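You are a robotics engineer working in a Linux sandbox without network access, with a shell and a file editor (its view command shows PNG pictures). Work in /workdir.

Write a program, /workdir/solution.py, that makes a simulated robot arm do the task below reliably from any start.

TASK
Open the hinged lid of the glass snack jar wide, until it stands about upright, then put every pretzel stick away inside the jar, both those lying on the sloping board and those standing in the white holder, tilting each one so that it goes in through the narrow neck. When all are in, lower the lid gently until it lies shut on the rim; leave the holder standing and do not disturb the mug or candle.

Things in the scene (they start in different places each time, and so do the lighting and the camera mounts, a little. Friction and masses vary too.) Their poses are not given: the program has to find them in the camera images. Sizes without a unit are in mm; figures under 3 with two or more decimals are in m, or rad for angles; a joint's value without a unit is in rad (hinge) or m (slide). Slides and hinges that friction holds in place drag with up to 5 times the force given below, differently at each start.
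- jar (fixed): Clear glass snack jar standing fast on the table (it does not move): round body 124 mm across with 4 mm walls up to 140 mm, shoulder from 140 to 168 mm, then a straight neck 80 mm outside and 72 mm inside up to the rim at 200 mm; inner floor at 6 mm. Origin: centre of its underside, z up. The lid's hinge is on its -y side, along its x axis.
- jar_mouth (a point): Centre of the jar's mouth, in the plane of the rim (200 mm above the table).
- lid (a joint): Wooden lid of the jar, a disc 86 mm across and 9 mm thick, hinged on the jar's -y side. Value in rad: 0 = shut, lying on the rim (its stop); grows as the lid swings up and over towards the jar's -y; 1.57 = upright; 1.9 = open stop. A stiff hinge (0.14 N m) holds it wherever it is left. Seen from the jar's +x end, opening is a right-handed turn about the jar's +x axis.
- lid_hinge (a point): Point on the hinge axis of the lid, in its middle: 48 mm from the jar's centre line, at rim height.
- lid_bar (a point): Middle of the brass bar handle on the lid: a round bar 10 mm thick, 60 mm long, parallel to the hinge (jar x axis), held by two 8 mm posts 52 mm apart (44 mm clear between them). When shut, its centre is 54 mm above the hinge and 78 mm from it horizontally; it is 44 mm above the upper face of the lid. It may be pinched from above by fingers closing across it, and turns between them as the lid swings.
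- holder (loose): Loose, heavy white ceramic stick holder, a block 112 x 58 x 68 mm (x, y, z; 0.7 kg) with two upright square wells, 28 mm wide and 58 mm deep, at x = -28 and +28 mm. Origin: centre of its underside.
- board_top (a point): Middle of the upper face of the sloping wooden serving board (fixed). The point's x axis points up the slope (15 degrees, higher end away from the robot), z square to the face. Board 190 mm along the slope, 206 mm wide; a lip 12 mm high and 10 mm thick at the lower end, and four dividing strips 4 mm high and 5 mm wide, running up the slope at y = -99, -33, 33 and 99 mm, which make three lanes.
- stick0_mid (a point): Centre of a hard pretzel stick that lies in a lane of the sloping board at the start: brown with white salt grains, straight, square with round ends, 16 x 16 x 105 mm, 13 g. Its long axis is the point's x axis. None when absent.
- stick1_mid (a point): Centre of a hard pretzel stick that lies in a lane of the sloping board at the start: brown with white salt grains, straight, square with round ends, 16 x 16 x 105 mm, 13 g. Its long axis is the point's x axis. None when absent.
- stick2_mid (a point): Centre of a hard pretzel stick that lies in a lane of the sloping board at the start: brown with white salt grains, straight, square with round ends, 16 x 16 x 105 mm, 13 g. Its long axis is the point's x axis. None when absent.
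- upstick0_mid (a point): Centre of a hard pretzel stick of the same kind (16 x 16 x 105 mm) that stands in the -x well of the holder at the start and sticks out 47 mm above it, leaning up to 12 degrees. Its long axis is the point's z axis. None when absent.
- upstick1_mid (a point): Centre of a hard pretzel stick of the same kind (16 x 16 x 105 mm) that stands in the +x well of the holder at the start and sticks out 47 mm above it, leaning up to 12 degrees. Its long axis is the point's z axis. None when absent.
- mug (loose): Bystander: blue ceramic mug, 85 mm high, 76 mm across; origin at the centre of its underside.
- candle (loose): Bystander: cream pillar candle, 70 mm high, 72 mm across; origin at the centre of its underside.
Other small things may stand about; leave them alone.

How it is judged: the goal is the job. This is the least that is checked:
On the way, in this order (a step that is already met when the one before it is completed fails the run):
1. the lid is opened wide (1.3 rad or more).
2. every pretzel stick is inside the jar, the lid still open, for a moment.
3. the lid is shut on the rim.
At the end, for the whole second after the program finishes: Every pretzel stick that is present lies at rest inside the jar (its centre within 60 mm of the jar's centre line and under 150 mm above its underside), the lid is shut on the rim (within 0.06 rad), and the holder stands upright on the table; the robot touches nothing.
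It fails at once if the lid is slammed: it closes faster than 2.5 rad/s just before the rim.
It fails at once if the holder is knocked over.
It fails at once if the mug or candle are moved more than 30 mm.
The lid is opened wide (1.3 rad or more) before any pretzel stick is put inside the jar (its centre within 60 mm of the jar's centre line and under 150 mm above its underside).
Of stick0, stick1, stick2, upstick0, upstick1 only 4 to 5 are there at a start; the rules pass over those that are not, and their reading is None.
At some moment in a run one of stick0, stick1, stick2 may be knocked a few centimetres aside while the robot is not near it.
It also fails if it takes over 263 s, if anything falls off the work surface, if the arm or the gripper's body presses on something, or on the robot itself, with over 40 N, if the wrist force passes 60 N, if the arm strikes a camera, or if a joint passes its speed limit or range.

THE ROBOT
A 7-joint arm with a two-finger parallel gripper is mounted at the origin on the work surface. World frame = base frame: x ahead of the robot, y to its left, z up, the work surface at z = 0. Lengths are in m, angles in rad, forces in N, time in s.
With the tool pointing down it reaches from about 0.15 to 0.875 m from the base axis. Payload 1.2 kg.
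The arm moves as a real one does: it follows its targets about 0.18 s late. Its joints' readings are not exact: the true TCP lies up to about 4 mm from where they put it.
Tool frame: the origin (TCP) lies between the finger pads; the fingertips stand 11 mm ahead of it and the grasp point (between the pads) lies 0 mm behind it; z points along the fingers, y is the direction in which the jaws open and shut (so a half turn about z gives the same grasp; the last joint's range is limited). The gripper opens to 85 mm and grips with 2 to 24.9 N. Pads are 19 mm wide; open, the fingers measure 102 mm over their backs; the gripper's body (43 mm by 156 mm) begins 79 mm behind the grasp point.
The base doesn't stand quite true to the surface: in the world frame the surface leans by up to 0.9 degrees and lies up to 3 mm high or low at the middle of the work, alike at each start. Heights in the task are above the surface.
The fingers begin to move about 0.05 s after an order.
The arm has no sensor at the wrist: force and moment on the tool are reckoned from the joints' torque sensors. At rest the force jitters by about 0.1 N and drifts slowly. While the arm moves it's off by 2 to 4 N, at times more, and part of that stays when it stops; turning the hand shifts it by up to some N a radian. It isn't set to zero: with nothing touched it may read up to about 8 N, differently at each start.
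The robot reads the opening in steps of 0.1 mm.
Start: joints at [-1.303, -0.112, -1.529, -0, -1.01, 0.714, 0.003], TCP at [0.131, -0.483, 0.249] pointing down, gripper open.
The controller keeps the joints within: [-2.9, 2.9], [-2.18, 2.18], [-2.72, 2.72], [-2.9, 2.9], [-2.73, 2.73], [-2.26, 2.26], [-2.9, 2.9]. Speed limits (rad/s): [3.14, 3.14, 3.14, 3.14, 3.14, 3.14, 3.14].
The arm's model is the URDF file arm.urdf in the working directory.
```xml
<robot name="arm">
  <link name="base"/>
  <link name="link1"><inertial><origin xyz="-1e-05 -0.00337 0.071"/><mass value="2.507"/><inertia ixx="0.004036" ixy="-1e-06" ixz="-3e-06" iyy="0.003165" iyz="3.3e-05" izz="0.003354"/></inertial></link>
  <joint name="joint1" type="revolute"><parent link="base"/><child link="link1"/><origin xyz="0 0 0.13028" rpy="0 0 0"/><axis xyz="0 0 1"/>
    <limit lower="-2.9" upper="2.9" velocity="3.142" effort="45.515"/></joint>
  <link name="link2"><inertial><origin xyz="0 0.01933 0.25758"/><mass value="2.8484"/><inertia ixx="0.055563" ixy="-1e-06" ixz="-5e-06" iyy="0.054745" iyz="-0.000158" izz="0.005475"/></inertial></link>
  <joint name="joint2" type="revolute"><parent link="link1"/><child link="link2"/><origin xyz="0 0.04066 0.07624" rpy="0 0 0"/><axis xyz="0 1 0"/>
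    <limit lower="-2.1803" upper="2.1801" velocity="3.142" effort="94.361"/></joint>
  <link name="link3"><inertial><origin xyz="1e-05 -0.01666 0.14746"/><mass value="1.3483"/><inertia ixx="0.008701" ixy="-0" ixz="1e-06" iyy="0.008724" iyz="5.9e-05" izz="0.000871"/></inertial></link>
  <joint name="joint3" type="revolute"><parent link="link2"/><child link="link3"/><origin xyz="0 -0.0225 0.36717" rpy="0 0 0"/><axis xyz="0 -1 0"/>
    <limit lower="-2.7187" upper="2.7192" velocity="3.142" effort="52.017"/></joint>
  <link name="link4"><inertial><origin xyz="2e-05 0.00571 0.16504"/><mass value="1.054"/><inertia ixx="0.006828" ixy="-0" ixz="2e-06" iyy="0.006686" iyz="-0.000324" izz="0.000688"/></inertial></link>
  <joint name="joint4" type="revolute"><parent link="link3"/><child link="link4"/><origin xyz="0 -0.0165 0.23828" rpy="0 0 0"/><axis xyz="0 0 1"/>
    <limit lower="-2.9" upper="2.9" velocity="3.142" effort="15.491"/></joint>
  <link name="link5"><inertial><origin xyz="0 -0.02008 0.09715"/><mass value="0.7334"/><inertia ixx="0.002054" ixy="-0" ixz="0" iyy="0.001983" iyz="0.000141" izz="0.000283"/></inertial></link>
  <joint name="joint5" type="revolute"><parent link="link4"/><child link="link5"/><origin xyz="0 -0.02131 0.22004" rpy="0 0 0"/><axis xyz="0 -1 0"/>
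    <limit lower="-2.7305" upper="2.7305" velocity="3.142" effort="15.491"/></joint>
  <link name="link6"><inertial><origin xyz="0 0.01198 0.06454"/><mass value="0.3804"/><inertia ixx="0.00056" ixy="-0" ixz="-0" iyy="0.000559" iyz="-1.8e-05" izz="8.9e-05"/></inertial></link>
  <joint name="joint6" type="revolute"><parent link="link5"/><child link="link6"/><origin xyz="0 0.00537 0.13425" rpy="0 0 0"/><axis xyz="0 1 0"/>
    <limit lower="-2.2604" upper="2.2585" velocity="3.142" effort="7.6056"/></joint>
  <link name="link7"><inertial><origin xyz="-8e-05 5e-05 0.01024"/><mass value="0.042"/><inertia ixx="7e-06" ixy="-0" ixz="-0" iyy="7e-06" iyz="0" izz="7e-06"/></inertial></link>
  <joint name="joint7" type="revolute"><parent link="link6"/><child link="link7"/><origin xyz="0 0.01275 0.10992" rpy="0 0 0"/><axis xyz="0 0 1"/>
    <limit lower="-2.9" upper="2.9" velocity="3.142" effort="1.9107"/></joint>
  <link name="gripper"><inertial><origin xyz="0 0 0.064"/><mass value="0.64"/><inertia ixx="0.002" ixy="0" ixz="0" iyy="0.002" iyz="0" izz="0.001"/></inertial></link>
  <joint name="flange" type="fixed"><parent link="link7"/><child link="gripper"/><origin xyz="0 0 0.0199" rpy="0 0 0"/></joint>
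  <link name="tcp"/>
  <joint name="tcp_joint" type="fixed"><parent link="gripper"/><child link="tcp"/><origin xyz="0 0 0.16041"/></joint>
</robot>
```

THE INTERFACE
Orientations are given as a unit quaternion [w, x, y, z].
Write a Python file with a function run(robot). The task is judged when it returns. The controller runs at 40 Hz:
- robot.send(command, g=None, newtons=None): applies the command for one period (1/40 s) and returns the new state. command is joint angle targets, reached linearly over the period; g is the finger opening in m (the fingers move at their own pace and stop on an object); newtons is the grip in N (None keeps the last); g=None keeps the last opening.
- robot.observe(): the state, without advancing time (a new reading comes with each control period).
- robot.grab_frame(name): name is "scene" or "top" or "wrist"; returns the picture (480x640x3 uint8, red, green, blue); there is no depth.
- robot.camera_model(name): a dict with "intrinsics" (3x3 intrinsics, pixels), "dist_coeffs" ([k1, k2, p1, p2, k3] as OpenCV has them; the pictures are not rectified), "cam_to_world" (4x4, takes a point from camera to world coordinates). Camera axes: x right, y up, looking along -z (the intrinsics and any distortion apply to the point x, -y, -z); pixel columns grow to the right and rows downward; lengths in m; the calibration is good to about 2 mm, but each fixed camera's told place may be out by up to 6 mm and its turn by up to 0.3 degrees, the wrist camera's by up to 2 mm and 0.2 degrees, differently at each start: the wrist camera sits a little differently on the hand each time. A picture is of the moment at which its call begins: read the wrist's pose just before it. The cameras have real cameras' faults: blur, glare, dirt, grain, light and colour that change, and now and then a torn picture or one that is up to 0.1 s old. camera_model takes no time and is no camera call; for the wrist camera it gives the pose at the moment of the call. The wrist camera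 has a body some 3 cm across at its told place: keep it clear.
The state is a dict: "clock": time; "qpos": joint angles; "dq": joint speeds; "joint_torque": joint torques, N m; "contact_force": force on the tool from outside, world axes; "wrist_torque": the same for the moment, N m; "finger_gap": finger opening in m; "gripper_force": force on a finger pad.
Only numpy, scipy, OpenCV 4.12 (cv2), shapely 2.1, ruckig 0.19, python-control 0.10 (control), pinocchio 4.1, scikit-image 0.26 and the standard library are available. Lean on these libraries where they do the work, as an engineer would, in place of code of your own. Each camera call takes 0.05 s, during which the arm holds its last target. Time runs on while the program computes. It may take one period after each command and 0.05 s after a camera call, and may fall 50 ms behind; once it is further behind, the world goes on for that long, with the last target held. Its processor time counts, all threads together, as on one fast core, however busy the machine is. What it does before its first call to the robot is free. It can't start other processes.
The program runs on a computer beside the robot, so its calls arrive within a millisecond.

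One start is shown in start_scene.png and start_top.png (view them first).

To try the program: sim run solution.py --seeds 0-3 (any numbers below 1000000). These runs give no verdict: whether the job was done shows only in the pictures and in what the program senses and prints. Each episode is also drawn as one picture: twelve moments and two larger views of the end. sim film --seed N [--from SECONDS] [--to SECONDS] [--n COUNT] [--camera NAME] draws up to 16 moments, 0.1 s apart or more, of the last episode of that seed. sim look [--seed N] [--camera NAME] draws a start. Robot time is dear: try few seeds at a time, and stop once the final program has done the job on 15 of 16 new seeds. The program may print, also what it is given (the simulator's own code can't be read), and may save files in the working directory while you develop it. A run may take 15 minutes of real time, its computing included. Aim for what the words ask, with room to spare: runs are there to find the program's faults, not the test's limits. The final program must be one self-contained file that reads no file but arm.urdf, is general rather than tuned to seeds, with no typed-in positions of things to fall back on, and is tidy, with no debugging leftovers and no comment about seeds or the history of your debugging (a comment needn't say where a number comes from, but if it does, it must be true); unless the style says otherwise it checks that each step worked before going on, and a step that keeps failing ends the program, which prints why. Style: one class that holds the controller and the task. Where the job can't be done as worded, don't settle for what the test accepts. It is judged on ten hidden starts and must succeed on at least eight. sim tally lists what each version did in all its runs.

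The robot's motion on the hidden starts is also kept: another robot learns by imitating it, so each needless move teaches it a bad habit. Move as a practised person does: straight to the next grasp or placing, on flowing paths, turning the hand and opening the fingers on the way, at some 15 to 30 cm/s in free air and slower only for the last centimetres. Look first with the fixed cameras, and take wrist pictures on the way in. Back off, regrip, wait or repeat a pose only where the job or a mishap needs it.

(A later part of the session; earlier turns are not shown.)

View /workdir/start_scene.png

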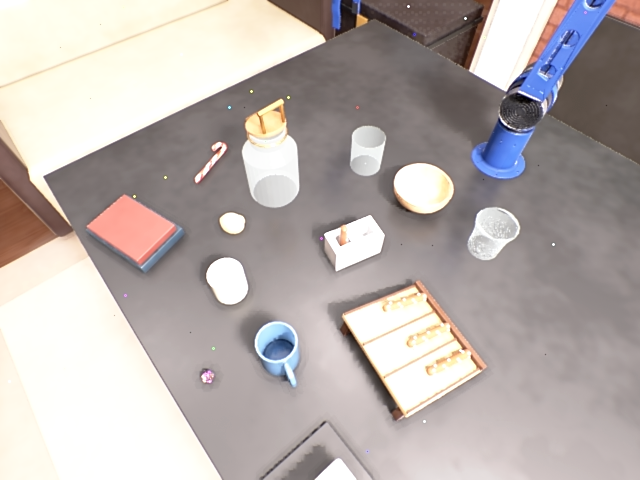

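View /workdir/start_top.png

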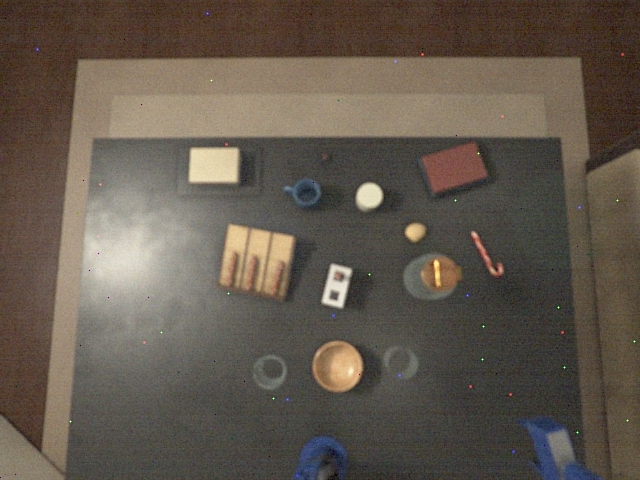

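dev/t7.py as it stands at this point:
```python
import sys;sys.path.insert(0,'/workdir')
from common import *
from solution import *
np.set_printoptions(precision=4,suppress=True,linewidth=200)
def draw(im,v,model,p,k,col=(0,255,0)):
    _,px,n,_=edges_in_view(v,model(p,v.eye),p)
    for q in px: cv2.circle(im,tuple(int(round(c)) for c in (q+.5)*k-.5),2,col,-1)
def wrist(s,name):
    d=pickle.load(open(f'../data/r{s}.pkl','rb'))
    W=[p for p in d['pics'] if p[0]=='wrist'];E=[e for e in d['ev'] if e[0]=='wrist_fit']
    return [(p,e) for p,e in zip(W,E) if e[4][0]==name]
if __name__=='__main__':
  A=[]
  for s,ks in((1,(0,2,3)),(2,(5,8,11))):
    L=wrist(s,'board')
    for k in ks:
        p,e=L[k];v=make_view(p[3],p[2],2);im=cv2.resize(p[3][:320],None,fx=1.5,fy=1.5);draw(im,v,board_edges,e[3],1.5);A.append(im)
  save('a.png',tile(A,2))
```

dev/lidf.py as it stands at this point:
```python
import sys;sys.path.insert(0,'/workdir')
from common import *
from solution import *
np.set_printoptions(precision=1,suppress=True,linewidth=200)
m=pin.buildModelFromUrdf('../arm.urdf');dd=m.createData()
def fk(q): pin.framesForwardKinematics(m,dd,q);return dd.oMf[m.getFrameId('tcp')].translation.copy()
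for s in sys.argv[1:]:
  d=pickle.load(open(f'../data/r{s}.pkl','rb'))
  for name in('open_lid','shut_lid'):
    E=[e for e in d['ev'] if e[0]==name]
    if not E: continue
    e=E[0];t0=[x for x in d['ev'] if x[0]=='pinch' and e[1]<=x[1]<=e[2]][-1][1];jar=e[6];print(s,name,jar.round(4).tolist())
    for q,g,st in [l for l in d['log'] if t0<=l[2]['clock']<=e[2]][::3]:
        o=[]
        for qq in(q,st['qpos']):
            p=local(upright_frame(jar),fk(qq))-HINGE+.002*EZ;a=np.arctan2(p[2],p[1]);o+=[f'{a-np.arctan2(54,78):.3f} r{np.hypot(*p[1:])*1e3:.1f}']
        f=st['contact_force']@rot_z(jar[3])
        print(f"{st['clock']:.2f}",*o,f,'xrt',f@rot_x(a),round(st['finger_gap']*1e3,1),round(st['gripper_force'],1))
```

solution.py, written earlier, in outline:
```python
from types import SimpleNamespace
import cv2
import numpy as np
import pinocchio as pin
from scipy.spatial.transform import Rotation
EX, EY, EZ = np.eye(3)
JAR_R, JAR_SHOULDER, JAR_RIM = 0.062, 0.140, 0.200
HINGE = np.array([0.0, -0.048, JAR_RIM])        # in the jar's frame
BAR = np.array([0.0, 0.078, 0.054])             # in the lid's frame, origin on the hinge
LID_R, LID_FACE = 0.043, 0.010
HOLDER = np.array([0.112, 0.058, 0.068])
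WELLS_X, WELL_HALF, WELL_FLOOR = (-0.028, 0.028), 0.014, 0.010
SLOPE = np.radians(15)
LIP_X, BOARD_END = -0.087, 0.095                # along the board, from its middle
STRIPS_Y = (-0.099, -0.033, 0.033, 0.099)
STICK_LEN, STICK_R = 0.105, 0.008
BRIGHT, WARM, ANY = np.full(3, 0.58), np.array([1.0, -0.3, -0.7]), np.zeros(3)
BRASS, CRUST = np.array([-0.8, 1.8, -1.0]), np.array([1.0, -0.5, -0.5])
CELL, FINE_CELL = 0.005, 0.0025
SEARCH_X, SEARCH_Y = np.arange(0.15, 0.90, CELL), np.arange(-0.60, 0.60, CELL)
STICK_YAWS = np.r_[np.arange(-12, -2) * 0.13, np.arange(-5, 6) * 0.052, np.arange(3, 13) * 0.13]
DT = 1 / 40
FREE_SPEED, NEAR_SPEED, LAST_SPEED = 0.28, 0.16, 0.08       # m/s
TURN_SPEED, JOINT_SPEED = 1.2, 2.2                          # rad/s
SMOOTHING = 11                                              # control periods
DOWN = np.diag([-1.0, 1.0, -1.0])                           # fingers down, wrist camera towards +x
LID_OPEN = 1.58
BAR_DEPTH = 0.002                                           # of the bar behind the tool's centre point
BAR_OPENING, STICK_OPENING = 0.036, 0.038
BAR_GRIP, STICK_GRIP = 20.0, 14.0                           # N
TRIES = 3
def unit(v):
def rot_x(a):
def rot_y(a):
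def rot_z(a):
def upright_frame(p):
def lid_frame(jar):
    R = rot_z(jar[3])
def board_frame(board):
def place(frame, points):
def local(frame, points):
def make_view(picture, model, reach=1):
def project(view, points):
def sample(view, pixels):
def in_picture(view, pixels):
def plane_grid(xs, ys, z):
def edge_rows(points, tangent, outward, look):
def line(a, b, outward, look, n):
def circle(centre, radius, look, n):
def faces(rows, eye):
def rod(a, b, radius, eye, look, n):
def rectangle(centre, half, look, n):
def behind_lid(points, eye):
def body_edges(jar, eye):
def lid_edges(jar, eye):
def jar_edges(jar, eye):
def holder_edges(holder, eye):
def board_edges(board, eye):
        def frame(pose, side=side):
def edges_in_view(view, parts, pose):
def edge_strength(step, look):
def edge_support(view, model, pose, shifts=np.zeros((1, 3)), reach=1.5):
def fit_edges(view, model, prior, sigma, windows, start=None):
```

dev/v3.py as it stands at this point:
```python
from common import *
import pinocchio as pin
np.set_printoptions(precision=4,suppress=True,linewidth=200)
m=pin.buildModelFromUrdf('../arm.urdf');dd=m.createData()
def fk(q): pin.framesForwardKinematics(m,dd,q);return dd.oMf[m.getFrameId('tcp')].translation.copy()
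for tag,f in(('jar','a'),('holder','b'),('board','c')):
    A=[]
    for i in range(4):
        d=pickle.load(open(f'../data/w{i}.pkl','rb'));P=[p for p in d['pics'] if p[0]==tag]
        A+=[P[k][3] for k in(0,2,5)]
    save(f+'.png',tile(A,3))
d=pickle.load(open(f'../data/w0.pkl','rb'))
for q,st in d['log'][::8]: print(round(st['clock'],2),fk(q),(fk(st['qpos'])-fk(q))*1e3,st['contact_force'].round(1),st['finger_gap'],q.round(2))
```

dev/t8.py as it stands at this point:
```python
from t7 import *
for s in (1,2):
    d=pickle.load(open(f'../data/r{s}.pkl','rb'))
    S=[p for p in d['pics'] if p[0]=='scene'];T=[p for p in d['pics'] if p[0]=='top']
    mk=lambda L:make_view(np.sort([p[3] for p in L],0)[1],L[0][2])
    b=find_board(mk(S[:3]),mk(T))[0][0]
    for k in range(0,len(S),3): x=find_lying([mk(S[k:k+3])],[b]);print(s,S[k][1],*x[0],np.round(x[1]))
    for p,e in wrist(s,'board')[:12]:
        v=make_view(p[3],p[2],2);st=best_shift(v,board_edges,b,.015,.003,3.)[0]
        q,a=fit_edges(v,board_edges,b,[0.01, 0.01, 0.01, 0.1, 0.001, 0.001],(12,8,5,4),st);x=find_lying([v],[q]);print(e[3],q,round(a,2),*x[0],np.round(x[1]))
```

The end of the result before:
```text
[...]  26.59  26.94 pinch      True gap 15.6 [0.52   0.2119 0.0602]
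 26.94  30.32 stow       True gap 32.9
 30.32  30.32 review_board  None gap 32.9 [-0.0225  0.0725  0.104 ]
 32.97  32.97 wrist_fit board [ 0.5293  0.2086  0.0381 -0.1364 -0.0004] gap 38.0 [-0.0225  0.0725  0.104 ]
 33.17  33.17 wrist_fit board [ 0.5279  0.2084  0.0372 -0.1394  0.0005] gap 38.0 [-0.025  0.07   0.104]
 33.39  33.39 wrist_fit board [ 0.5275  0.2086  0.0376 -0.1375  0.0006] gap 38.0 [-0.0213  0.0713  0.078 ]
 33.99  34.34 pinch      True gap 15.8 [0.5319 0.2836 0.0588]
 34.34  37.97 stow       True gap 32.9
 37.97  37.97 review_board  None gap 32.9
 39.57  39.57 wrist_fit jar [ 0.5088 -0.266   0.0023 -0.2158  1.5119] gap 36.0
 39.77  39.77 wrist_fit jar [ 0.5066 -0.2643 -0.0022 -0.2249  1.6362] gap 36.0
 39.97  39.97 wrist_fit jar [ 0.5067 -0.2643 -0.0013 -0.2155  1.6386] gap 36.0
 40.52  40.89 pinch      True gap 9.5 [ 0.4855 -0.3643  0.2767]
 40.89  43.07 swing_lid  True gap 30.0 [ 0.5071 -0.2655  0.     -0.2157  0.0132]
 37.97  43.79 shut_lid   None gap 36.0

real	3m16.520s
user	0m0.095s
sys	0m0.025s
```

```bash
cd /workdir/dev; cat > fin.py <<'E'
from t7 import *
A=[]
m=pin.buildModelFromUrdf('../arm.urdf');dd=m.createData()
def fk(q): pin.framesForwardKinematics(m,dd,q);return dd.oMf[m.getFrameId('tcp')].translation.copy()
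for s in sys.argv[1:]:
    d=pickle.load(open(f'../data/r{s}.pkl','rb'))
    S=[p for p in d['pics'] if p[0]=='scene'];im=np.median([p[3] for p in S[-3:]],0).astype(np.uint8)[50:430,190:540].copy();cv2.putText(im,s,(5,20),0,.7,(0,255,0),2);A.append(cv2.resize(im,None,fx=1.35,fy=1.35))
    t=np.array([l[2]['clock'] for l in d['log']]);F=np.array([l[2]['contact_force'] for l in d['log']])
    from scipy.ndimage import median_filter
    dev=np.linalg.norm(F-median_filter(F,(121,1)),axis=1)
    ph=[e for e in d['ev'] if e[0] in('swing_lid',)]
    free=np.ones(len(t),bool)
    for e in ph: free&=~((t>e[1]-.3)&(t<e[2]+.3))
    k=np.argmax(dev*free)
    print(s,'swing',[round(dev[(t>e[1])&(t<e[2])].max(),1) for e in ph],'elsewhere',round(dev[k],1),'at',round(t[k],2),fk(d['log'][k][0]))
save('a.png',tile(A,4))
E
python fin.py 2 3 4 5 6 7; python - <<'E'
from t7 import *
d=pickle.load(open('../data/r3.pkl','rb'));S=[p for p in d['pics'] if p[0]=='scene']
save('b.png',tile([S[1][3],S[4][3],S[7][3]]+[p[3] for p,e in wrist(3,'board')[:6]],3))
E
```

View /workdir/pics/a.png

View /workdir/pics/b.png

```text
2 swing [np.float64(14.0), np.float64(16.6)] elsewhere 4.6 at 41.59 [ 0.5125 -0.0163  0.2864]
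3 swing [np.float64(14.9), np.float64(20.7)] elsewhere 5.0 at 37.88 [ 0.4855 -0.2514  0.2825]
4 swing [np.float64(10.6), np.float64(13.6)] elsewhere 4.9 at 18.28 [ 0.5736 -0.0297  0.2654]
5 swing [np.float64(10.6), np.float64(11.8)] elsewhere 5.3 at 34.64 [ 0.4953 -0.3133  0.3453]
6 swing [np.float64(8.5), np.float64(18.2)] elsewhere 5.4 at 36.28 [ 0.5349 -0.0455  0.2762]
7 swing [np.float64(11.1), np.float64(14.0)] elsewhere 5.5 at 38.94 [ 0.5268 -0.2942  0.4058]
```

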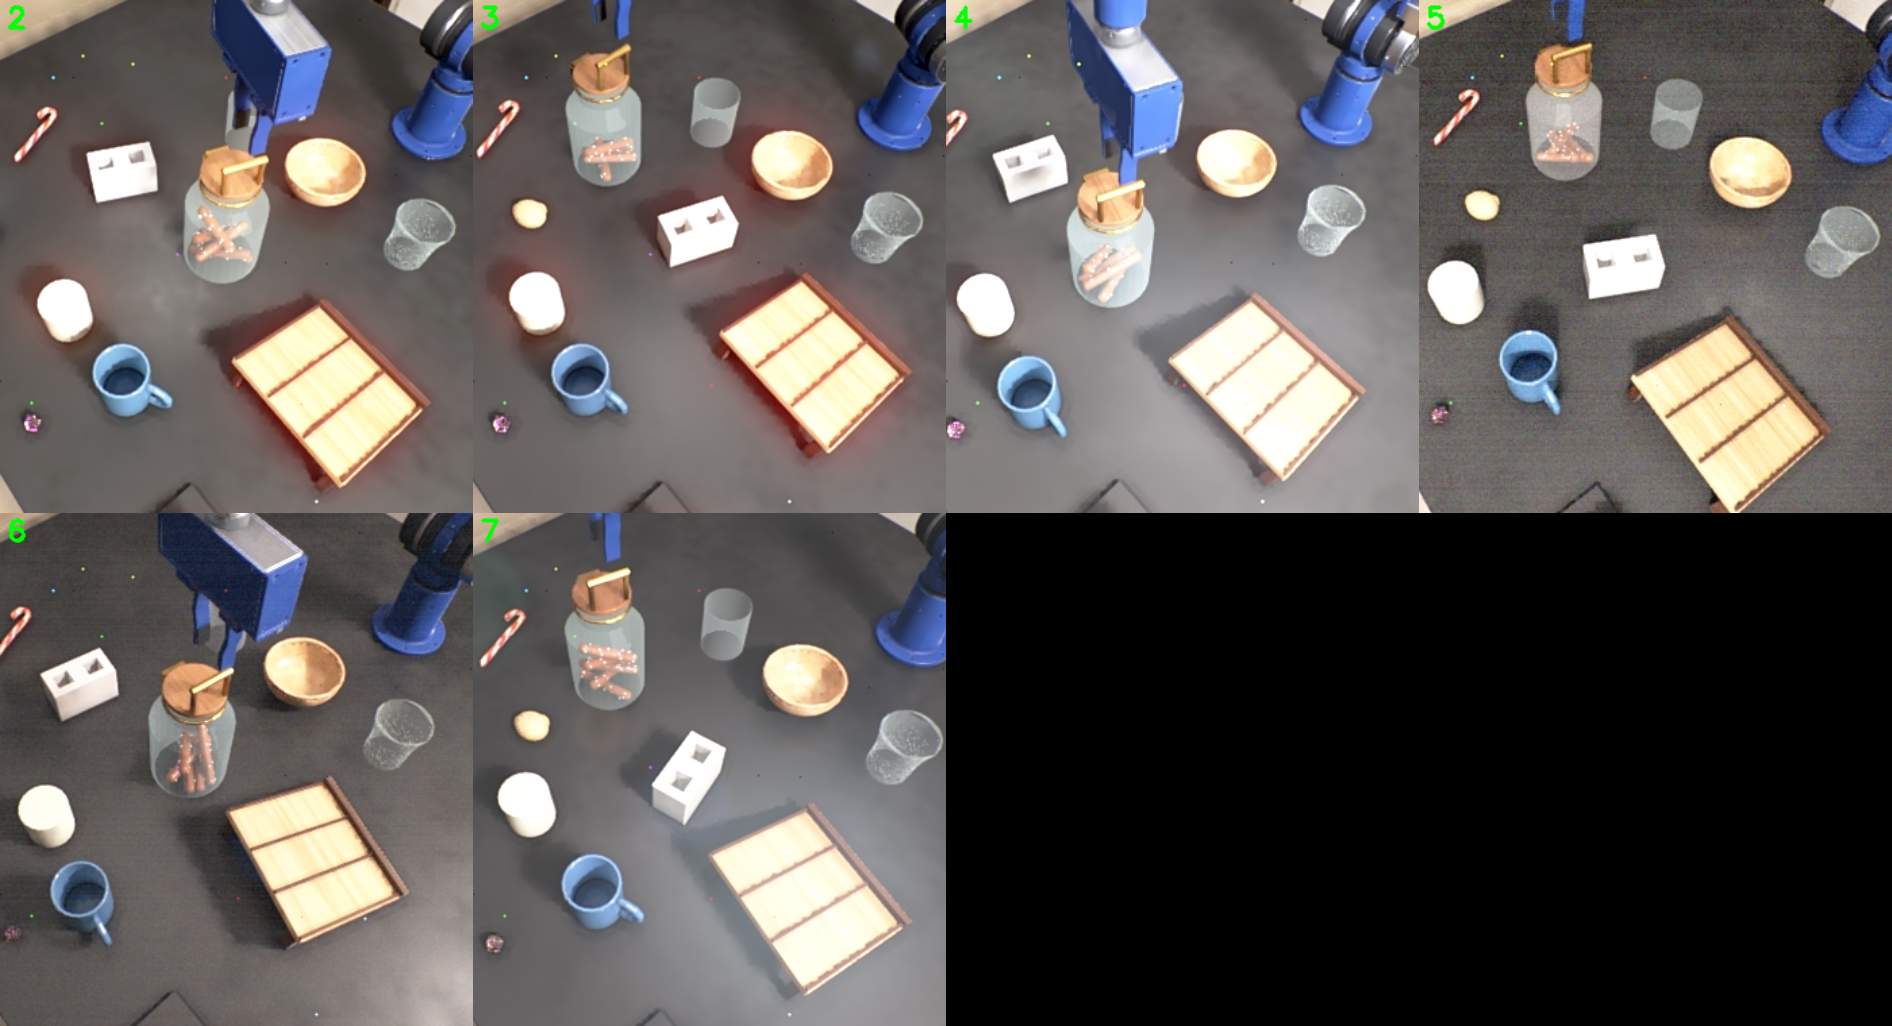

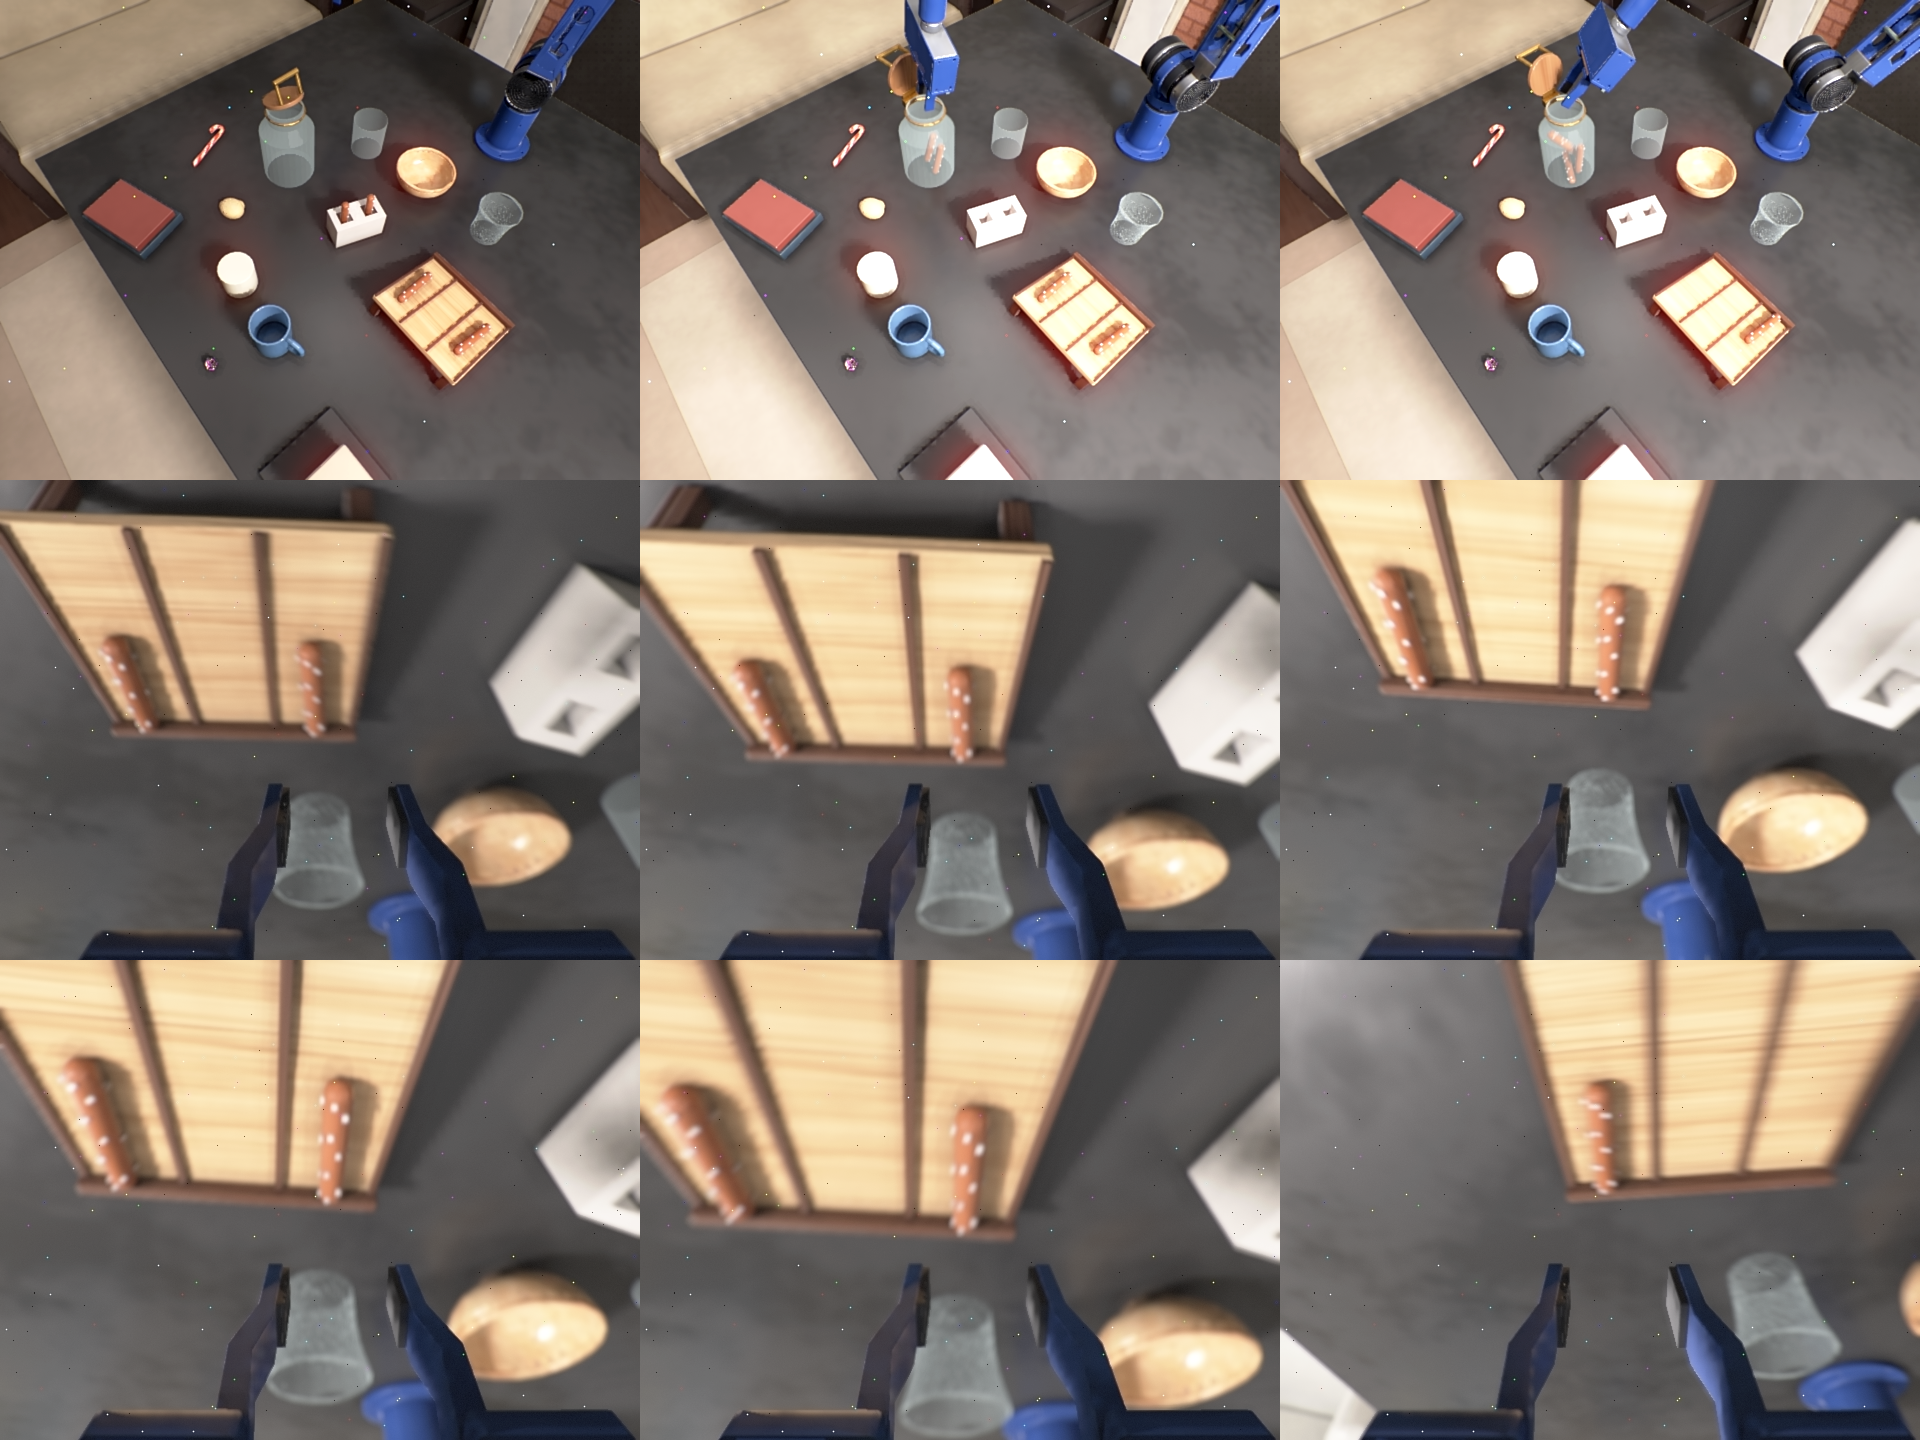

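```bash
cd /workdir/dev; python lidf.py 3 | sed -n '/shut/,$p'; cat ../solution.py > probe2.py; cat >> probe2.py <<'E'

def run(robot):
    t=SnackJarTask(robot);t.survey();t.opening=STICK_OPENING
    t.move([waypoint([.4,-.2,.42],t.R,blend=.1),waypoint([.45,.15,.40],hand(0))])
    for y in (-.066,0,.066):
        st=np.array([-.03,y,0]);st[0]=.025
        g0=t.lying_grasp(np.array([-.03,y,0]),(.7,0));fits=[]
        def look():
            fits.append(t.wrist_fit("board", board_edges, [0.01, 0.01, 0.01, 0.1, 0.001])[1])
        g0.point=g0.point+.012*EZ
        t.move(t.route(g0,EZ,.16),look,(.09,.06,.035))
        g=t.lying_grasp(st,(.7,0));n=board_frame(t.board)[0][:,2]
        t.move([waypoint(g.point+.010*n,g.R,.1)]);t.settle(.001)
        H=[]
        for k in range(50):
            t.command(g.point+(.010-k*.0005)*n,g.R);H.append(t.actual_point())
        p,R=t.forward(np.array(t.state['qpos']))
        tips=place((R,p),[(x,yy,.011) for x in(-.0095,.0095) for yy in(-.027,.027)])
        print(y,'tip height at touch by median',round(local(board_frame(t.board),tips)[:,2].min()*1e3,1),'by each',[round(local(board_frame(f),tips)[:,2].min()*1e3,1) for f in fits if f is not None],'cmd',round((t.point-p)@n*1e3,1),[round(f[2]*1e3,1) for f in fits])
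        t.way_out=.13*EZ
E
cd ..; sim run dev/probe2.py --seeds 3-6 | grep -v drawn
```

```text
3 shut_lid [0.4869, -0.2806, 0.001, 0.069, 0.0173]
34.93 1.579 r94.9 1.546 r99.1 [ 0.5 -0.3  1.2] xrt [ 0.5  1.2 -0.4] 36.0 0.0
35.01 1.579 r94.9 1.564 r96.7 [-1.6 -0.5  0.4] xrt [-1.6  0.6  0.2] 36.0 0.0
35.08 1.579 r94.9 1.573 r95.9 [-1.2  0.5  1. ] xrt [-1.2  0.5 -1. ] 33.1 0.0
35.16 1.579 r94.9 1.576 r95.6 [-1.3  0.7  1.2] xrt [-1.3  0.6 -1.3] 25.0 0.0
35.23 1.579 r94.9 1.577 r95.4 [-1.   0.3  1.4] xrt [-1.   1.  -1.1] 15.6 0.0
35.31 1.579 r94.9 1.598 r97.2 [-1.4 -0.9 -0.4] xrt [-1.4  0.2  1. ] 9.5 20.0
35.38 1.569 r94.9 1.599 r97.2 [-1.2 -0.8  0.7] xrt [-1.2  1.   0.2] 9.5 20.0
35.46 1.532 r94.9 1.599 r97.1 [-1.1 -1.2  0.1] xrt [-1.1  0.8  0.9] 9.5 20.0
35.53 1.466 r94.9 1.598 r97.2 [-0.4 -3.2 -2.5] xrt [-0.4 -0.1  4.1] 9.5 20.0
35.61 1.374 r94.9 1.584 r97.2 [ 0.6 -6.8 -4.9] xrt [ 0.6 -0.1  8.4] 9.5 20.0
35.68 1.277 r94.9 1.542 r97.2 [ 1.  -8.2 -4.1] xrt [1.  1.  9.2] 9.5 20.0
35.76 1.179 r94.9 1.473 r97.5 [ 1.  -9.  -4.9] xrt [ 1.   0.1 10.3] 9.5 20.0
35.83 1.082 r94.9 1.390 r97.9 [ 0.8 -9.  -2.7] xrt [0.8 1.3 9.4] 9.5 20.0
35.91 0.984 r94.9 1.302 r98.2 [-0.6 -8.8 -1.9] xrt [-0.6  1.1  8.9] 9.5 20.0
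35.98 0.887 r94.9 1.211 r98.6 [-0.5 -9.8 -0.5] xrt [-0.5  1.9  9.6] 9.5 20.0
36.06 0.789 r94.9 1.121 r98.9 [ -0.3 -10.4   2.4] xrt [-0.3  4.   9.9] 9.6 20.0
36.13 0.692 r94.9 1.031 r99.3 [ -3.5 -10.5   4.8] xrt [-3.5  5.5 10.2] 9.6 20.0
36.21 0.594 r94.9 0.940 r99.5 [-3.5 -9.4  6.7] xrt [-3.5  6.4  9.6] 9.6 20.0
36.28 0.497 r94.9 0.848 r99.8 [-3.  -8.4  9.9] xrt [-3.   8.8  9.5] 9.6 20.0
36.36 0.399 r94.9 0.754 r100.0 [-3.2 -5.3 10.9] xrt [-3.2  9.6  7.5] 9.6 20.0
36.43 0.302 r94.9 0.656 r99.5 [-3.  -4.8 12.1] xrt [-3.  10.1  8.3] 9.5 20.0
36.51 0.204 r94.9 0.551 r98.7 [-2.5 -4.1  9.8] xrt [-2.5  7.4  7.7] 9.5 20.0
36.58 0.111 r94.9 0.445 r97.9 [-1.3 -5.1 11.6] xrt [-1.3  7.5 10.2] 9.5 20.0
36.66 0.037 r94.9 0.338 r97.1 [-1.4 -3.1 10.9] xrt [-1.4  7.   8.9] 9.5 20.0
36.73 -0.016 r94.9 0.241 r96.4 [-0.8 -4.4  8.9] xrt [-0.8  3.8  9.2] 9.5 20.0
36.81 -0.052 r94.9 0.160 r95.9 [-0.9 -2.4  9.2] xrt [-0.9  4.7  8.3] 9.5 20.0
36.88 -0.075 r94.9 0.099 r95.5 [-0.1 -3.2  9.4] xrt [-0.1  3.7  9.3] 9.5 20.0
36.96 -0.098 r94.9 0.055 r95.2 [ 0.  -2.9  9.1] xrt [0.  3.3 9. ] 9.5 20.0
37.03 -0.120 r94.9 0.023 r95.1 [ 0.8 -2.2  9.8] xrt [0.8 4.  9.2] 9.5 20.0
37.11 -0.143 r94.9 0.018 r95.0 [-1.1 -3.1 15.4] xrt [-1.1  6.5 14.3] 9.5 20.0
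37.18 -0.165 r94.9 0.018 r95.0 [-1.8 -3.6 16.7] xrt [-1.8  6.8 15.7] 9.5 20.0
37.26 -0.131 r94.6 0.017 r94.9 [-3.5 -4.  20.6] xrt [-3.5  8.7 19.1] 9.5 20.0
37.33 0.017 r95.0 0.018 r95.0 [-2.8 -4.4 18. ] xrt [-2.8  7.  17.2] 9.5 20.0
37.41 0.017 r95.0 0.016 r95.1 [ 1.7 -2.8  4.9] xrt [1.7 0.6 5.6] 10.5 1.2
37.48 0.017 r95.0 -0.020 r97.0 [ 1.  -1.5  1.2] xrt [ 1.  -0.6  1.9] 17.6 0.2
37.56 0.017 r95.0 -0.035 r98.3 [1.1 0.1 0.4] xrt [1.1 0.3 0.3] 26.8 0.0
37.63 0.019 r95.1 -0.032 r98.2 [ 0.9  0.  -0.2] xrt [ 0.9 -0.1 -0.2] 33.9 0.0
37.71 0.047 r97.1 -0.019 r97.3 [-2.  -0.2 -0.9] xrt [-2.  -0.7 -0.6] 35.6 0.0
37.78 0.114 r102.6 -0.004 r97.4 [-1.6  0.9 -1.1] xrt [-1.6  0.1 -1.5] 35.9 0.0
37.86 0.194 r110.7 0.035 r99.0 [-0.8  0.5 -2.4] xrt [-0.8 -1.  -2.2] 36.0 0.0
37.93 0.264 r119.6 0.106 r102.9 [-0.6  1.3 -1.8] xrt [-0.6 -0.2 -2.2] 36.0 0.0
38.01 0.323 r128.8 0.187 r109.2 [-1.1  0.4 -1.4] xrt [-1.1 -0.7 -1.3] 36.0 0.0
38.08 0.362 r135.9 0.260 r117.4 [ 0.8  0.4 -0.8] xrt [ 0.8 -0.3 -0.8] 36.0 0.0
38.16 0.375 r138.6 0.316 r126.0 [-1.8 -1.6 -1.5] xrt [-1.8 -2.1  0.4] 36.0 0.0
38.23 0.376 r138.8 0.355 r132.5 [-0.5 -1.2 -1.2] xrt [-0.5 -1.7  0.3] 36.0 0.0
seed 3: ran (18.35 s, 0.25 s of it while the program computed)
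  peaks (forces smoothed over 0.04 s; joint_speed as a share of its limit): {'wrist_N': 14.23, 'joint_speed': 0.21}
  printed:
    -0.066 tip height at touch by median -2.2 by each [np.float64(-3.2), np.float64(-2.2), np.float64(-1.8)] cmd -9.3 [np.float64(45.5), np.float64(44.3), np.float64(43.8)]
    0 tip height at touch by median -2.1 by each [np.float64(-1.5), np.float64(-1.8), np.float64(-1.7)] cmd -9.5 [np.float64(42.9), np.float64(43.1), np.float64(42.8)]
    0.066 tip height at touch by median -2.1 by each [np.float64(0.5), np.float64(0.8), np.float64(0.3)] cmd -9.4 [np.float64(39.7), np.float64(39.0), np.float64(39.5)]
seed 4: ran (18.42 s, 0.47 s of it while the program computed)
  peaks (forces smoothed over 0.04 s; joint_speed as a share of its limit): {'wrist_N': 16.76, 'joint_speed': 0.21}
  printed:
    -0.066 tip height at touch by median 0.1 by each [np.float64(0.1), np.float64(0.6), np.float64(0.8)] cmd -11.6 [np.float64(41.5), np.float64(42.5), np.float64(40.6)]
    0 tip height at touch by median 0.3 by each [np.float64(0.8), np.float64(0.4), np.float64(0.4)] cmd -11.9 [np.float64(40.1), np.float64(40.6), np.float64(40.6)]
    0.066 tip height at touch by median 0.0 by each [np.float64(2.2), np.float64(2.4), np.float64(2.3)] cmd -11.6 [np.float64(37.6), np.float64(37.1), np.float64(37.3)]
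seed 5: ran (18.44 s, 0.37 s of it while the program computed)
  peaks (forces smoothed over 0.04 s; joint_speed as a share of its limit): {'wrist_N': 16.42, 'joint_speed': 0.24}
  printed:
    -0.066 tip height at touch by median 0.3 by each [np.float64(0.3), np.float64(0.3), np.float64(0.4)] cmd -11.8 [np.float64(41.7), np.float64(42.1), np.float64(42.1)]
    0 tip height at touch by median 0.3 by each [np.float64(1.1), np.float64(0.7), np.float64(0.7)] cmd -11.8 [np.float64(40.5), np.float64(40.9), np.float64(40.8)]
    0.066 tip height at touch by median 0.4 by each [np.float64(2.7), np.float64(3.2), np.float64(2.1)] cmd -11.9 [np.float64(37.8), np.float64(36.9), np.float64(38.4)]
seed 6: ran (18.87 s, 0.37 s of it while the program computed)
  peaks (forces smoothed over 0.04 s; joint_speed as a share of its limit): {'wrist_N': 15.46, 'joint_speed': 0.21}
  printed:
    -0.066 tip height at touch by median -1.5 by each [np.float64(-1.5), np.float64(-1.4), np.float64(-1.5)] cmd -10.1 [np.float64(44.6), np.float64(46.1), np.float64(44.2)]
    0 tip height at touch by median -1.8 by each [np.float64(-1.6), np.float64(-1.5), np.float64(-1.9)] cmd -9.8 [np.float64(44.4), np.float64(44.0), np.float64(44.3)]
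    0.066 tip height at touch by median -2.2 by each [np.float64(0.4), np.float64(0.5), np.float64(0.4)] cmd -9.3 [np.float64(41.4), np.float64(41.0), np.float64(40.5)]
4 run
```

```bash
cd /workdir/dev; cat > plot.py <<'E'
from t7 import *
m=pin.buildModelFromUrdf('../arm.urdf');dd=m.createData()
def fk(q): pin.framesForwardKinematics(m,dd,q);return dd.oMf[m.getFrameId('tcp')].translation.copy()
R=[]
for s in sys.argv[1:]:
    d=pickle.load(open(f'../data/r{s}.pkl','rb'));t=np.array([l[2]['clock'] for l in d['log']]);Q=np.array([l[2]['qpos'] for l in d['log']]);P=np.array([fk(q) for q in Q])
    v=np.linalg.norm(np.diff(P,axis=0),axis=1)/np.diff(t);im=np.full((800,1800,3),255,np.uint8)
    pl=lambda x,y,c:cv2.polylines(im,[np.c_[x,y].astype(np.int32)],False,c,1,cv2.LINE_AA)
    for k in(0,.1,.2,.3): pl([0,1800],[200-k*500]*2,(200,200,200))
    pl(t[1:]*38,200-v*500,(0,0,0))
    for j in range(7): pl(t*38,300-Q[:,j]*55,[(255,0,0),(0,160,0),(0,0,255),(200,0,200),(0,180,180),(200,140,0),(90,90,90)][j])
    pl(450-P[:,1]*900,790-P[:,2]*850,(0,0,0));j=d['ev'][-1][6]
    pl(450-(j[1]+np.array([.062,.062,.04,.04,-.048,-.05,-.05,-.104]))*900,790-np.array([0,.14,.168,.2,.2,.291,.278,.278])*850,(255,0,0))
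    pl(1350-P[:,1]*900,900-P[:,0]*700,(0,0,0));R.append(im)
save('a.png',np.vstack(R))
E
python plot.py 6 7; cd ..; sim film --seed 6 --from 19 --to 25 --n 16
```

View /workdir/pics/a.png

```text
picture: /workdir/pics/part_0_6.png
```

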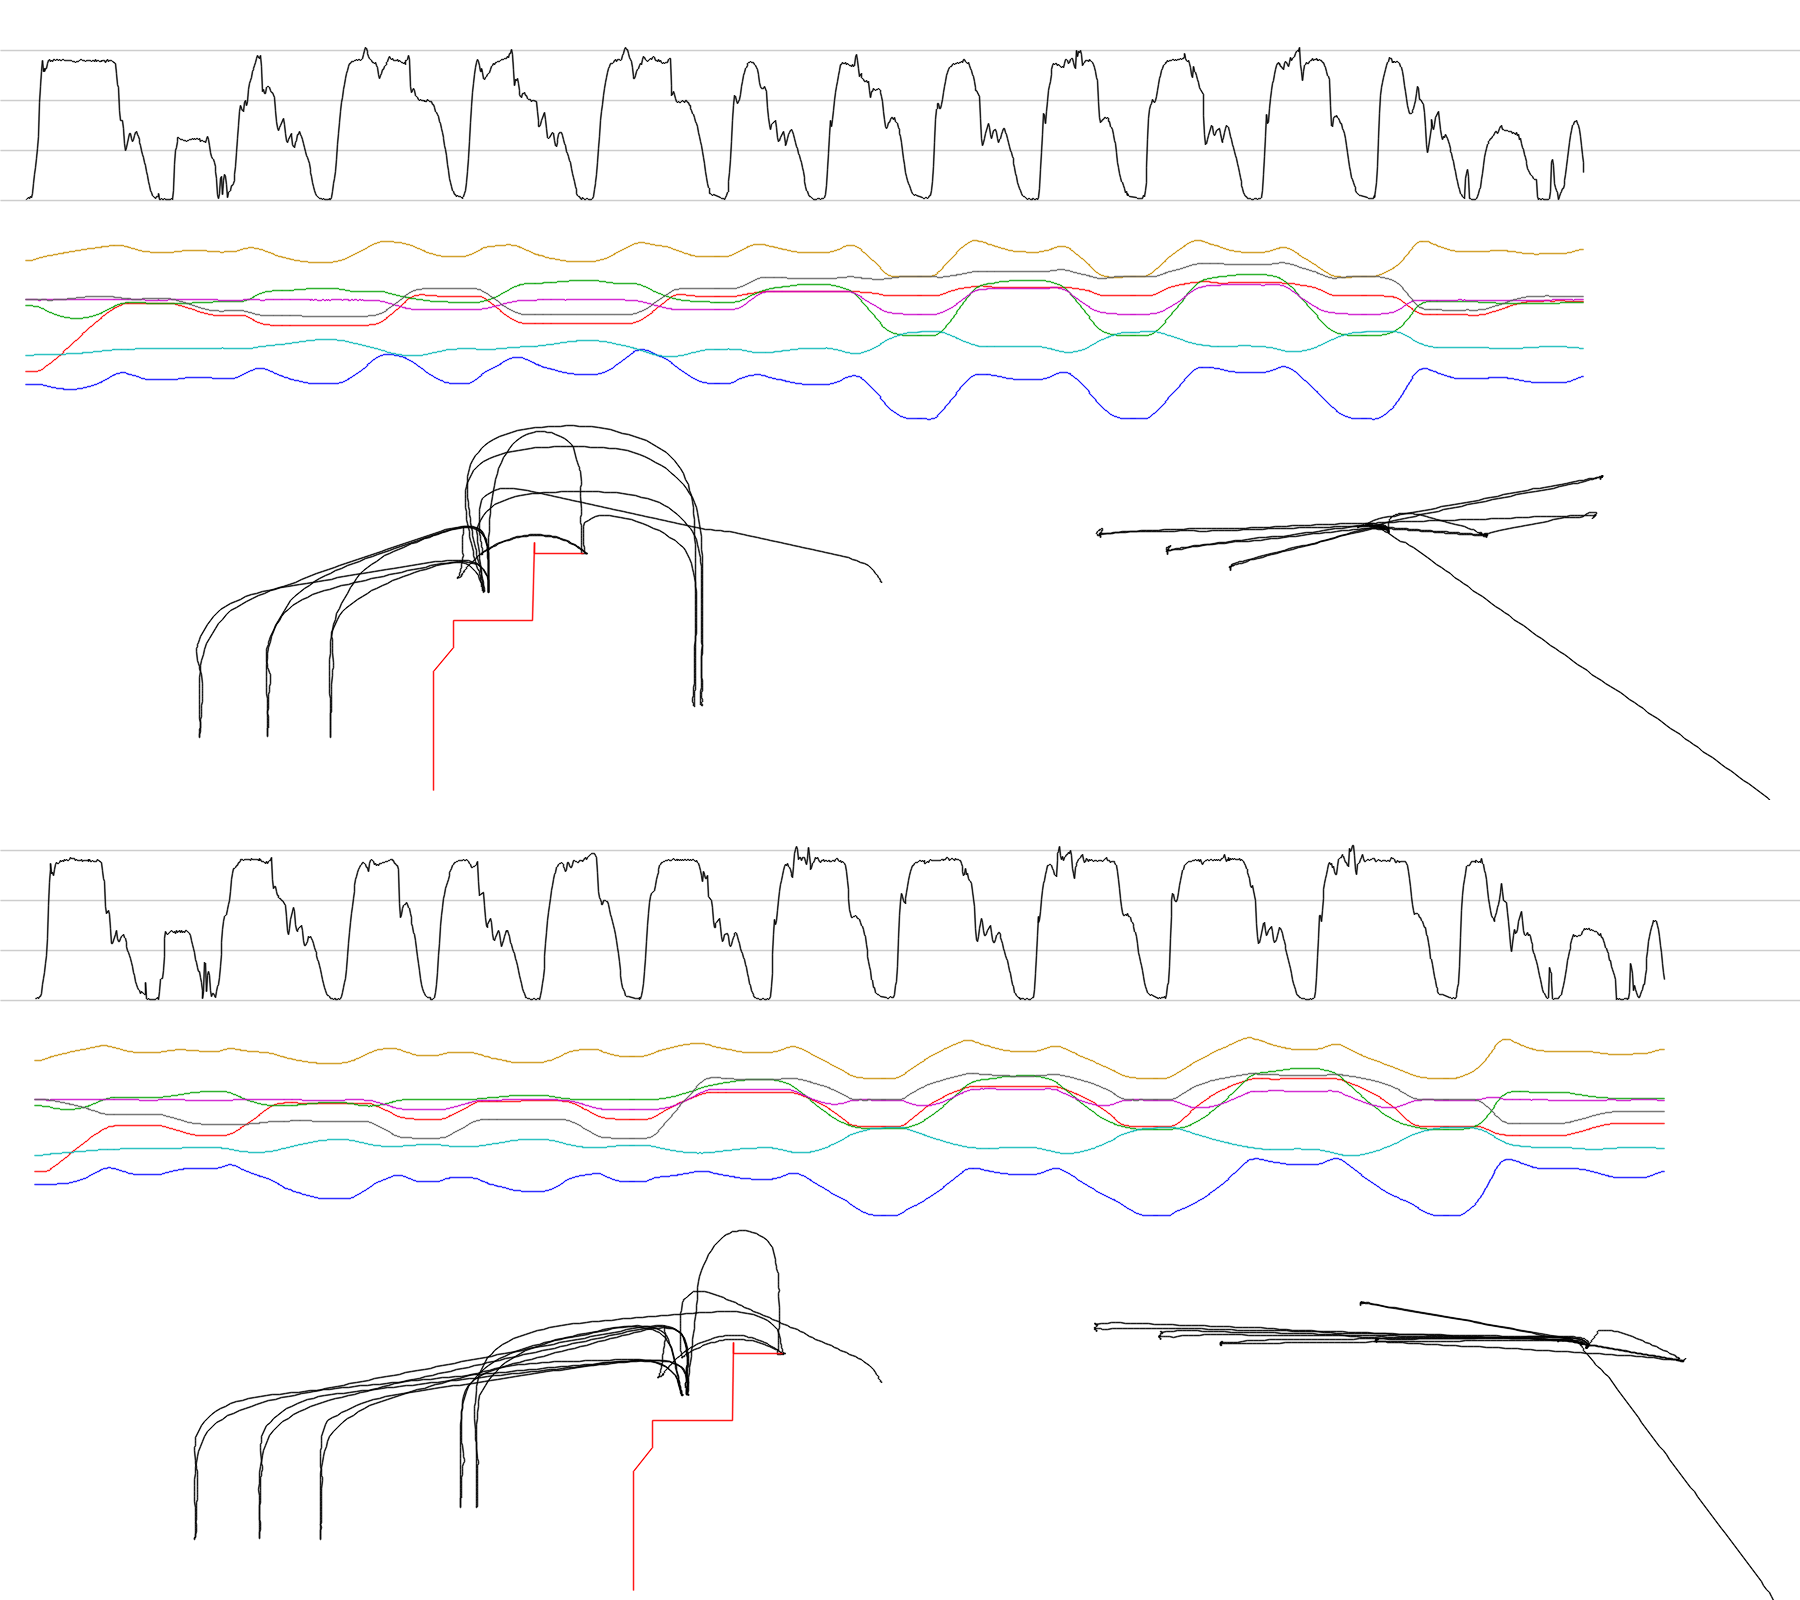

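```bash
cd /workdir; cat > dev/kin.py <<'E'
import sys;sys.path.insert(0,'/workdir')
import solution as S
from solution import *
np.set_printoptions(precision=3,suppress=True,linewidth=200)
class Fake:
    def __init__(s): s.q=np.array([-1.303,-0.112,-1.529,0,-1.01,0.714,0.003]);s.buf=[s.q]*3;s.Q=[];s.C=[];s.gap=.085;s.obj=.016
    def observe(s): return dict(qpos=s.q,contact_force=np.zeros(3),finger_gap=s.gap,gripper_force=20,clock=len(s.Q)/40)
    def send(s,q,g,n):
        s.buf.append(np.array(q));s.q=s.q+(s.buf[-3]-s.q)*.19;s.Q.append(s.q);s.C.append(np.array(q))
        if g is not None: s.gap=max(g,s.obj)
        return s.observe()
class T(SnackJarTask):
    def wrist_fit(s,*a): return None,None
    def review_board(s): pass
    def route(s,goal,way_in,straight,stick=None):
        s._st=stick;return super().route(goal,way_in,straight,stick)
    def move(s,w,*a,**k):
        n=len(s.robot.Q);r=super().move(w,*a,**k)
        PR=[s.forward(q) for q in s.robot.Q[n:]];P=np.array([p for p,_ in PR]);R=np.array([p for _,p in PR])
        c=jar_clearance(s.jar,P,R,hand_spheres(s.opening,s._st));s.rec.append((c.min()*1e3,P[:,2].max()*1e3,len(P)/40));return r
rng=np.random.default_rng(int(sys.argv[1]));U=rng.uniform
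for it in range(int(sys.argv[2])):
    f=Fake();t=T(f);t.rec=[];mid=it%2
    ym,yr=U(-.06,-.015),U(-.30,-.26)
    t.jar=np.array([U(.47,.59),ym if mid else yr,0,U(-.45,.45),U(0,.4)]);t.holder=np.array([U(.47,.59),yr if mid else ym,0,U(-.5,.5)]);t.board=np.array([U(.49,.59),U(.19,.25),.042,U(-.32,.32),0])
    t.standing=[0,1];t.lying=[np.array([U(-.03,.02),y+U(-.02,.02),U(-.15,.15)]) for y in(-.066,0,.066)]
    f.obj=.01;t.open_lid();f.obj=.016;t.empty_holder();t.empty_board();f.obj=.01;t.grasp_bar()
    C=np.array(f.C);r=np.array(t.rec)
    print(mid,'clr',r[:,0].round().astype(int),'top',r[:,1].round().astype(int),'T',len(C)/40,'v',round(np.abs(np.diff(C,axis=0)).max()*40,2),'lim',round((t.model.upperPositionLimit-np.abs(C)).min(),2))
E
python dev/kin.py 0 16
```

```text
0 clr [17 -3 17 12 17 12 24 14 24 14 24 -4] top [352 475 307 270 308 269 303 268 304 269 305 395] T 38.05 v 1.37 lim 0.58
1 clr [18 -3 25 12 20 12 23 15 23 15 23 -5] top [351 468 424 350 400 265 302 265 300 267 302 420] T 36.45 v 1.38 lim 0.46
0 clr [18 -3 18 12 17 12 24 16 24 16 24 -5] top [349 475 308 270 307 267 302 268 303 268 304 445] T 38.05 v 1.55 lim 0.69
1 clr [20 -3 25 12 21 12 24 15 24 15 24 -4] top [340 469 424 349 399 263 302 265 301 267 301 394] T 35.55 v 1.25 lim 0.45
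0 clr [17 -3 17 12 17 12 24 16 24 16 24 -4] top [353 475 307 269 306 268 302 268 303 268 304 470] T 37.85 v 1.64 lim 0.75
1 clr [17 -3 25 12 24 12 24 16 21 16 23 -4] top [356 471 399 325 400 262 302 264 298 265 300 470] T 36.325 v 1.54 lim 0.65
0 clr [17 -3 19 12 18 12 24 14 24 14 24 -4] top [355 475 309 270 307 268 303 268 304 269 305 395] T 38.375 v 1.44 lim 0.75
1 clr [18 -3 24 12 24 12 24 16 24 16 23 -4] top [351 310 424 350 425 262 302 264 300 266 300 445] T 34.75 v 1.43 lim 0.52
0 clr [16 -3 18 12 18 12 24 16 24 16 24 -5] top [355 319 310 269 311 268 302 267 303 269 304 472] T 36.25 v 1.41 lim 0.61
1 clr [17 -3 20 12 25 12 24 16 23 16 23 -4] top [355 470 400 350 425 263 304 266 302 267 301 469] T 36.3 v 1.51 lim 0.47
0 clr [16 -3 17 12 18 12 24 14 24 14 24 -4] top [357 475 306 268 310 268 303 268 304 270 305 395] T 37.55 v 1.42 lim 0.67
1 clr [18 -3 20 12 23 12 24 14 24 14 22 -4] top [354 347 399 325 399 264 304 265 304 266 300 393] T 34.7 v 1.45 lim 0.6
0 clr [19 -3 17 12 17 12 24 16 24 16 24 -4] top [347 475 307 269 306 268 302 269 304 269 304 421] T 38.0 v 1.49 lim 0.72
1 clr [20 -3 25 12 21 12 24 14 22 14 21 -4] top [345 470 425 350 400 261 302 265 300 265 298 394] T 35.9 v 1.29 lim 0.64
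0 clr [17 -3 17 12 17 12 24 14 24 14 24 -4] top [351 475 307 270 307 269 303 269 305 270 305 395] T 38.575 v 1.39 lim 0.67
1 clr [21 -3 22 12 25 12 24 14 23 14 21 -4] top [338 469 399 349 424 261 301 265 300 265 298 395] T 35.425 v 1.38 lim 0.6
```

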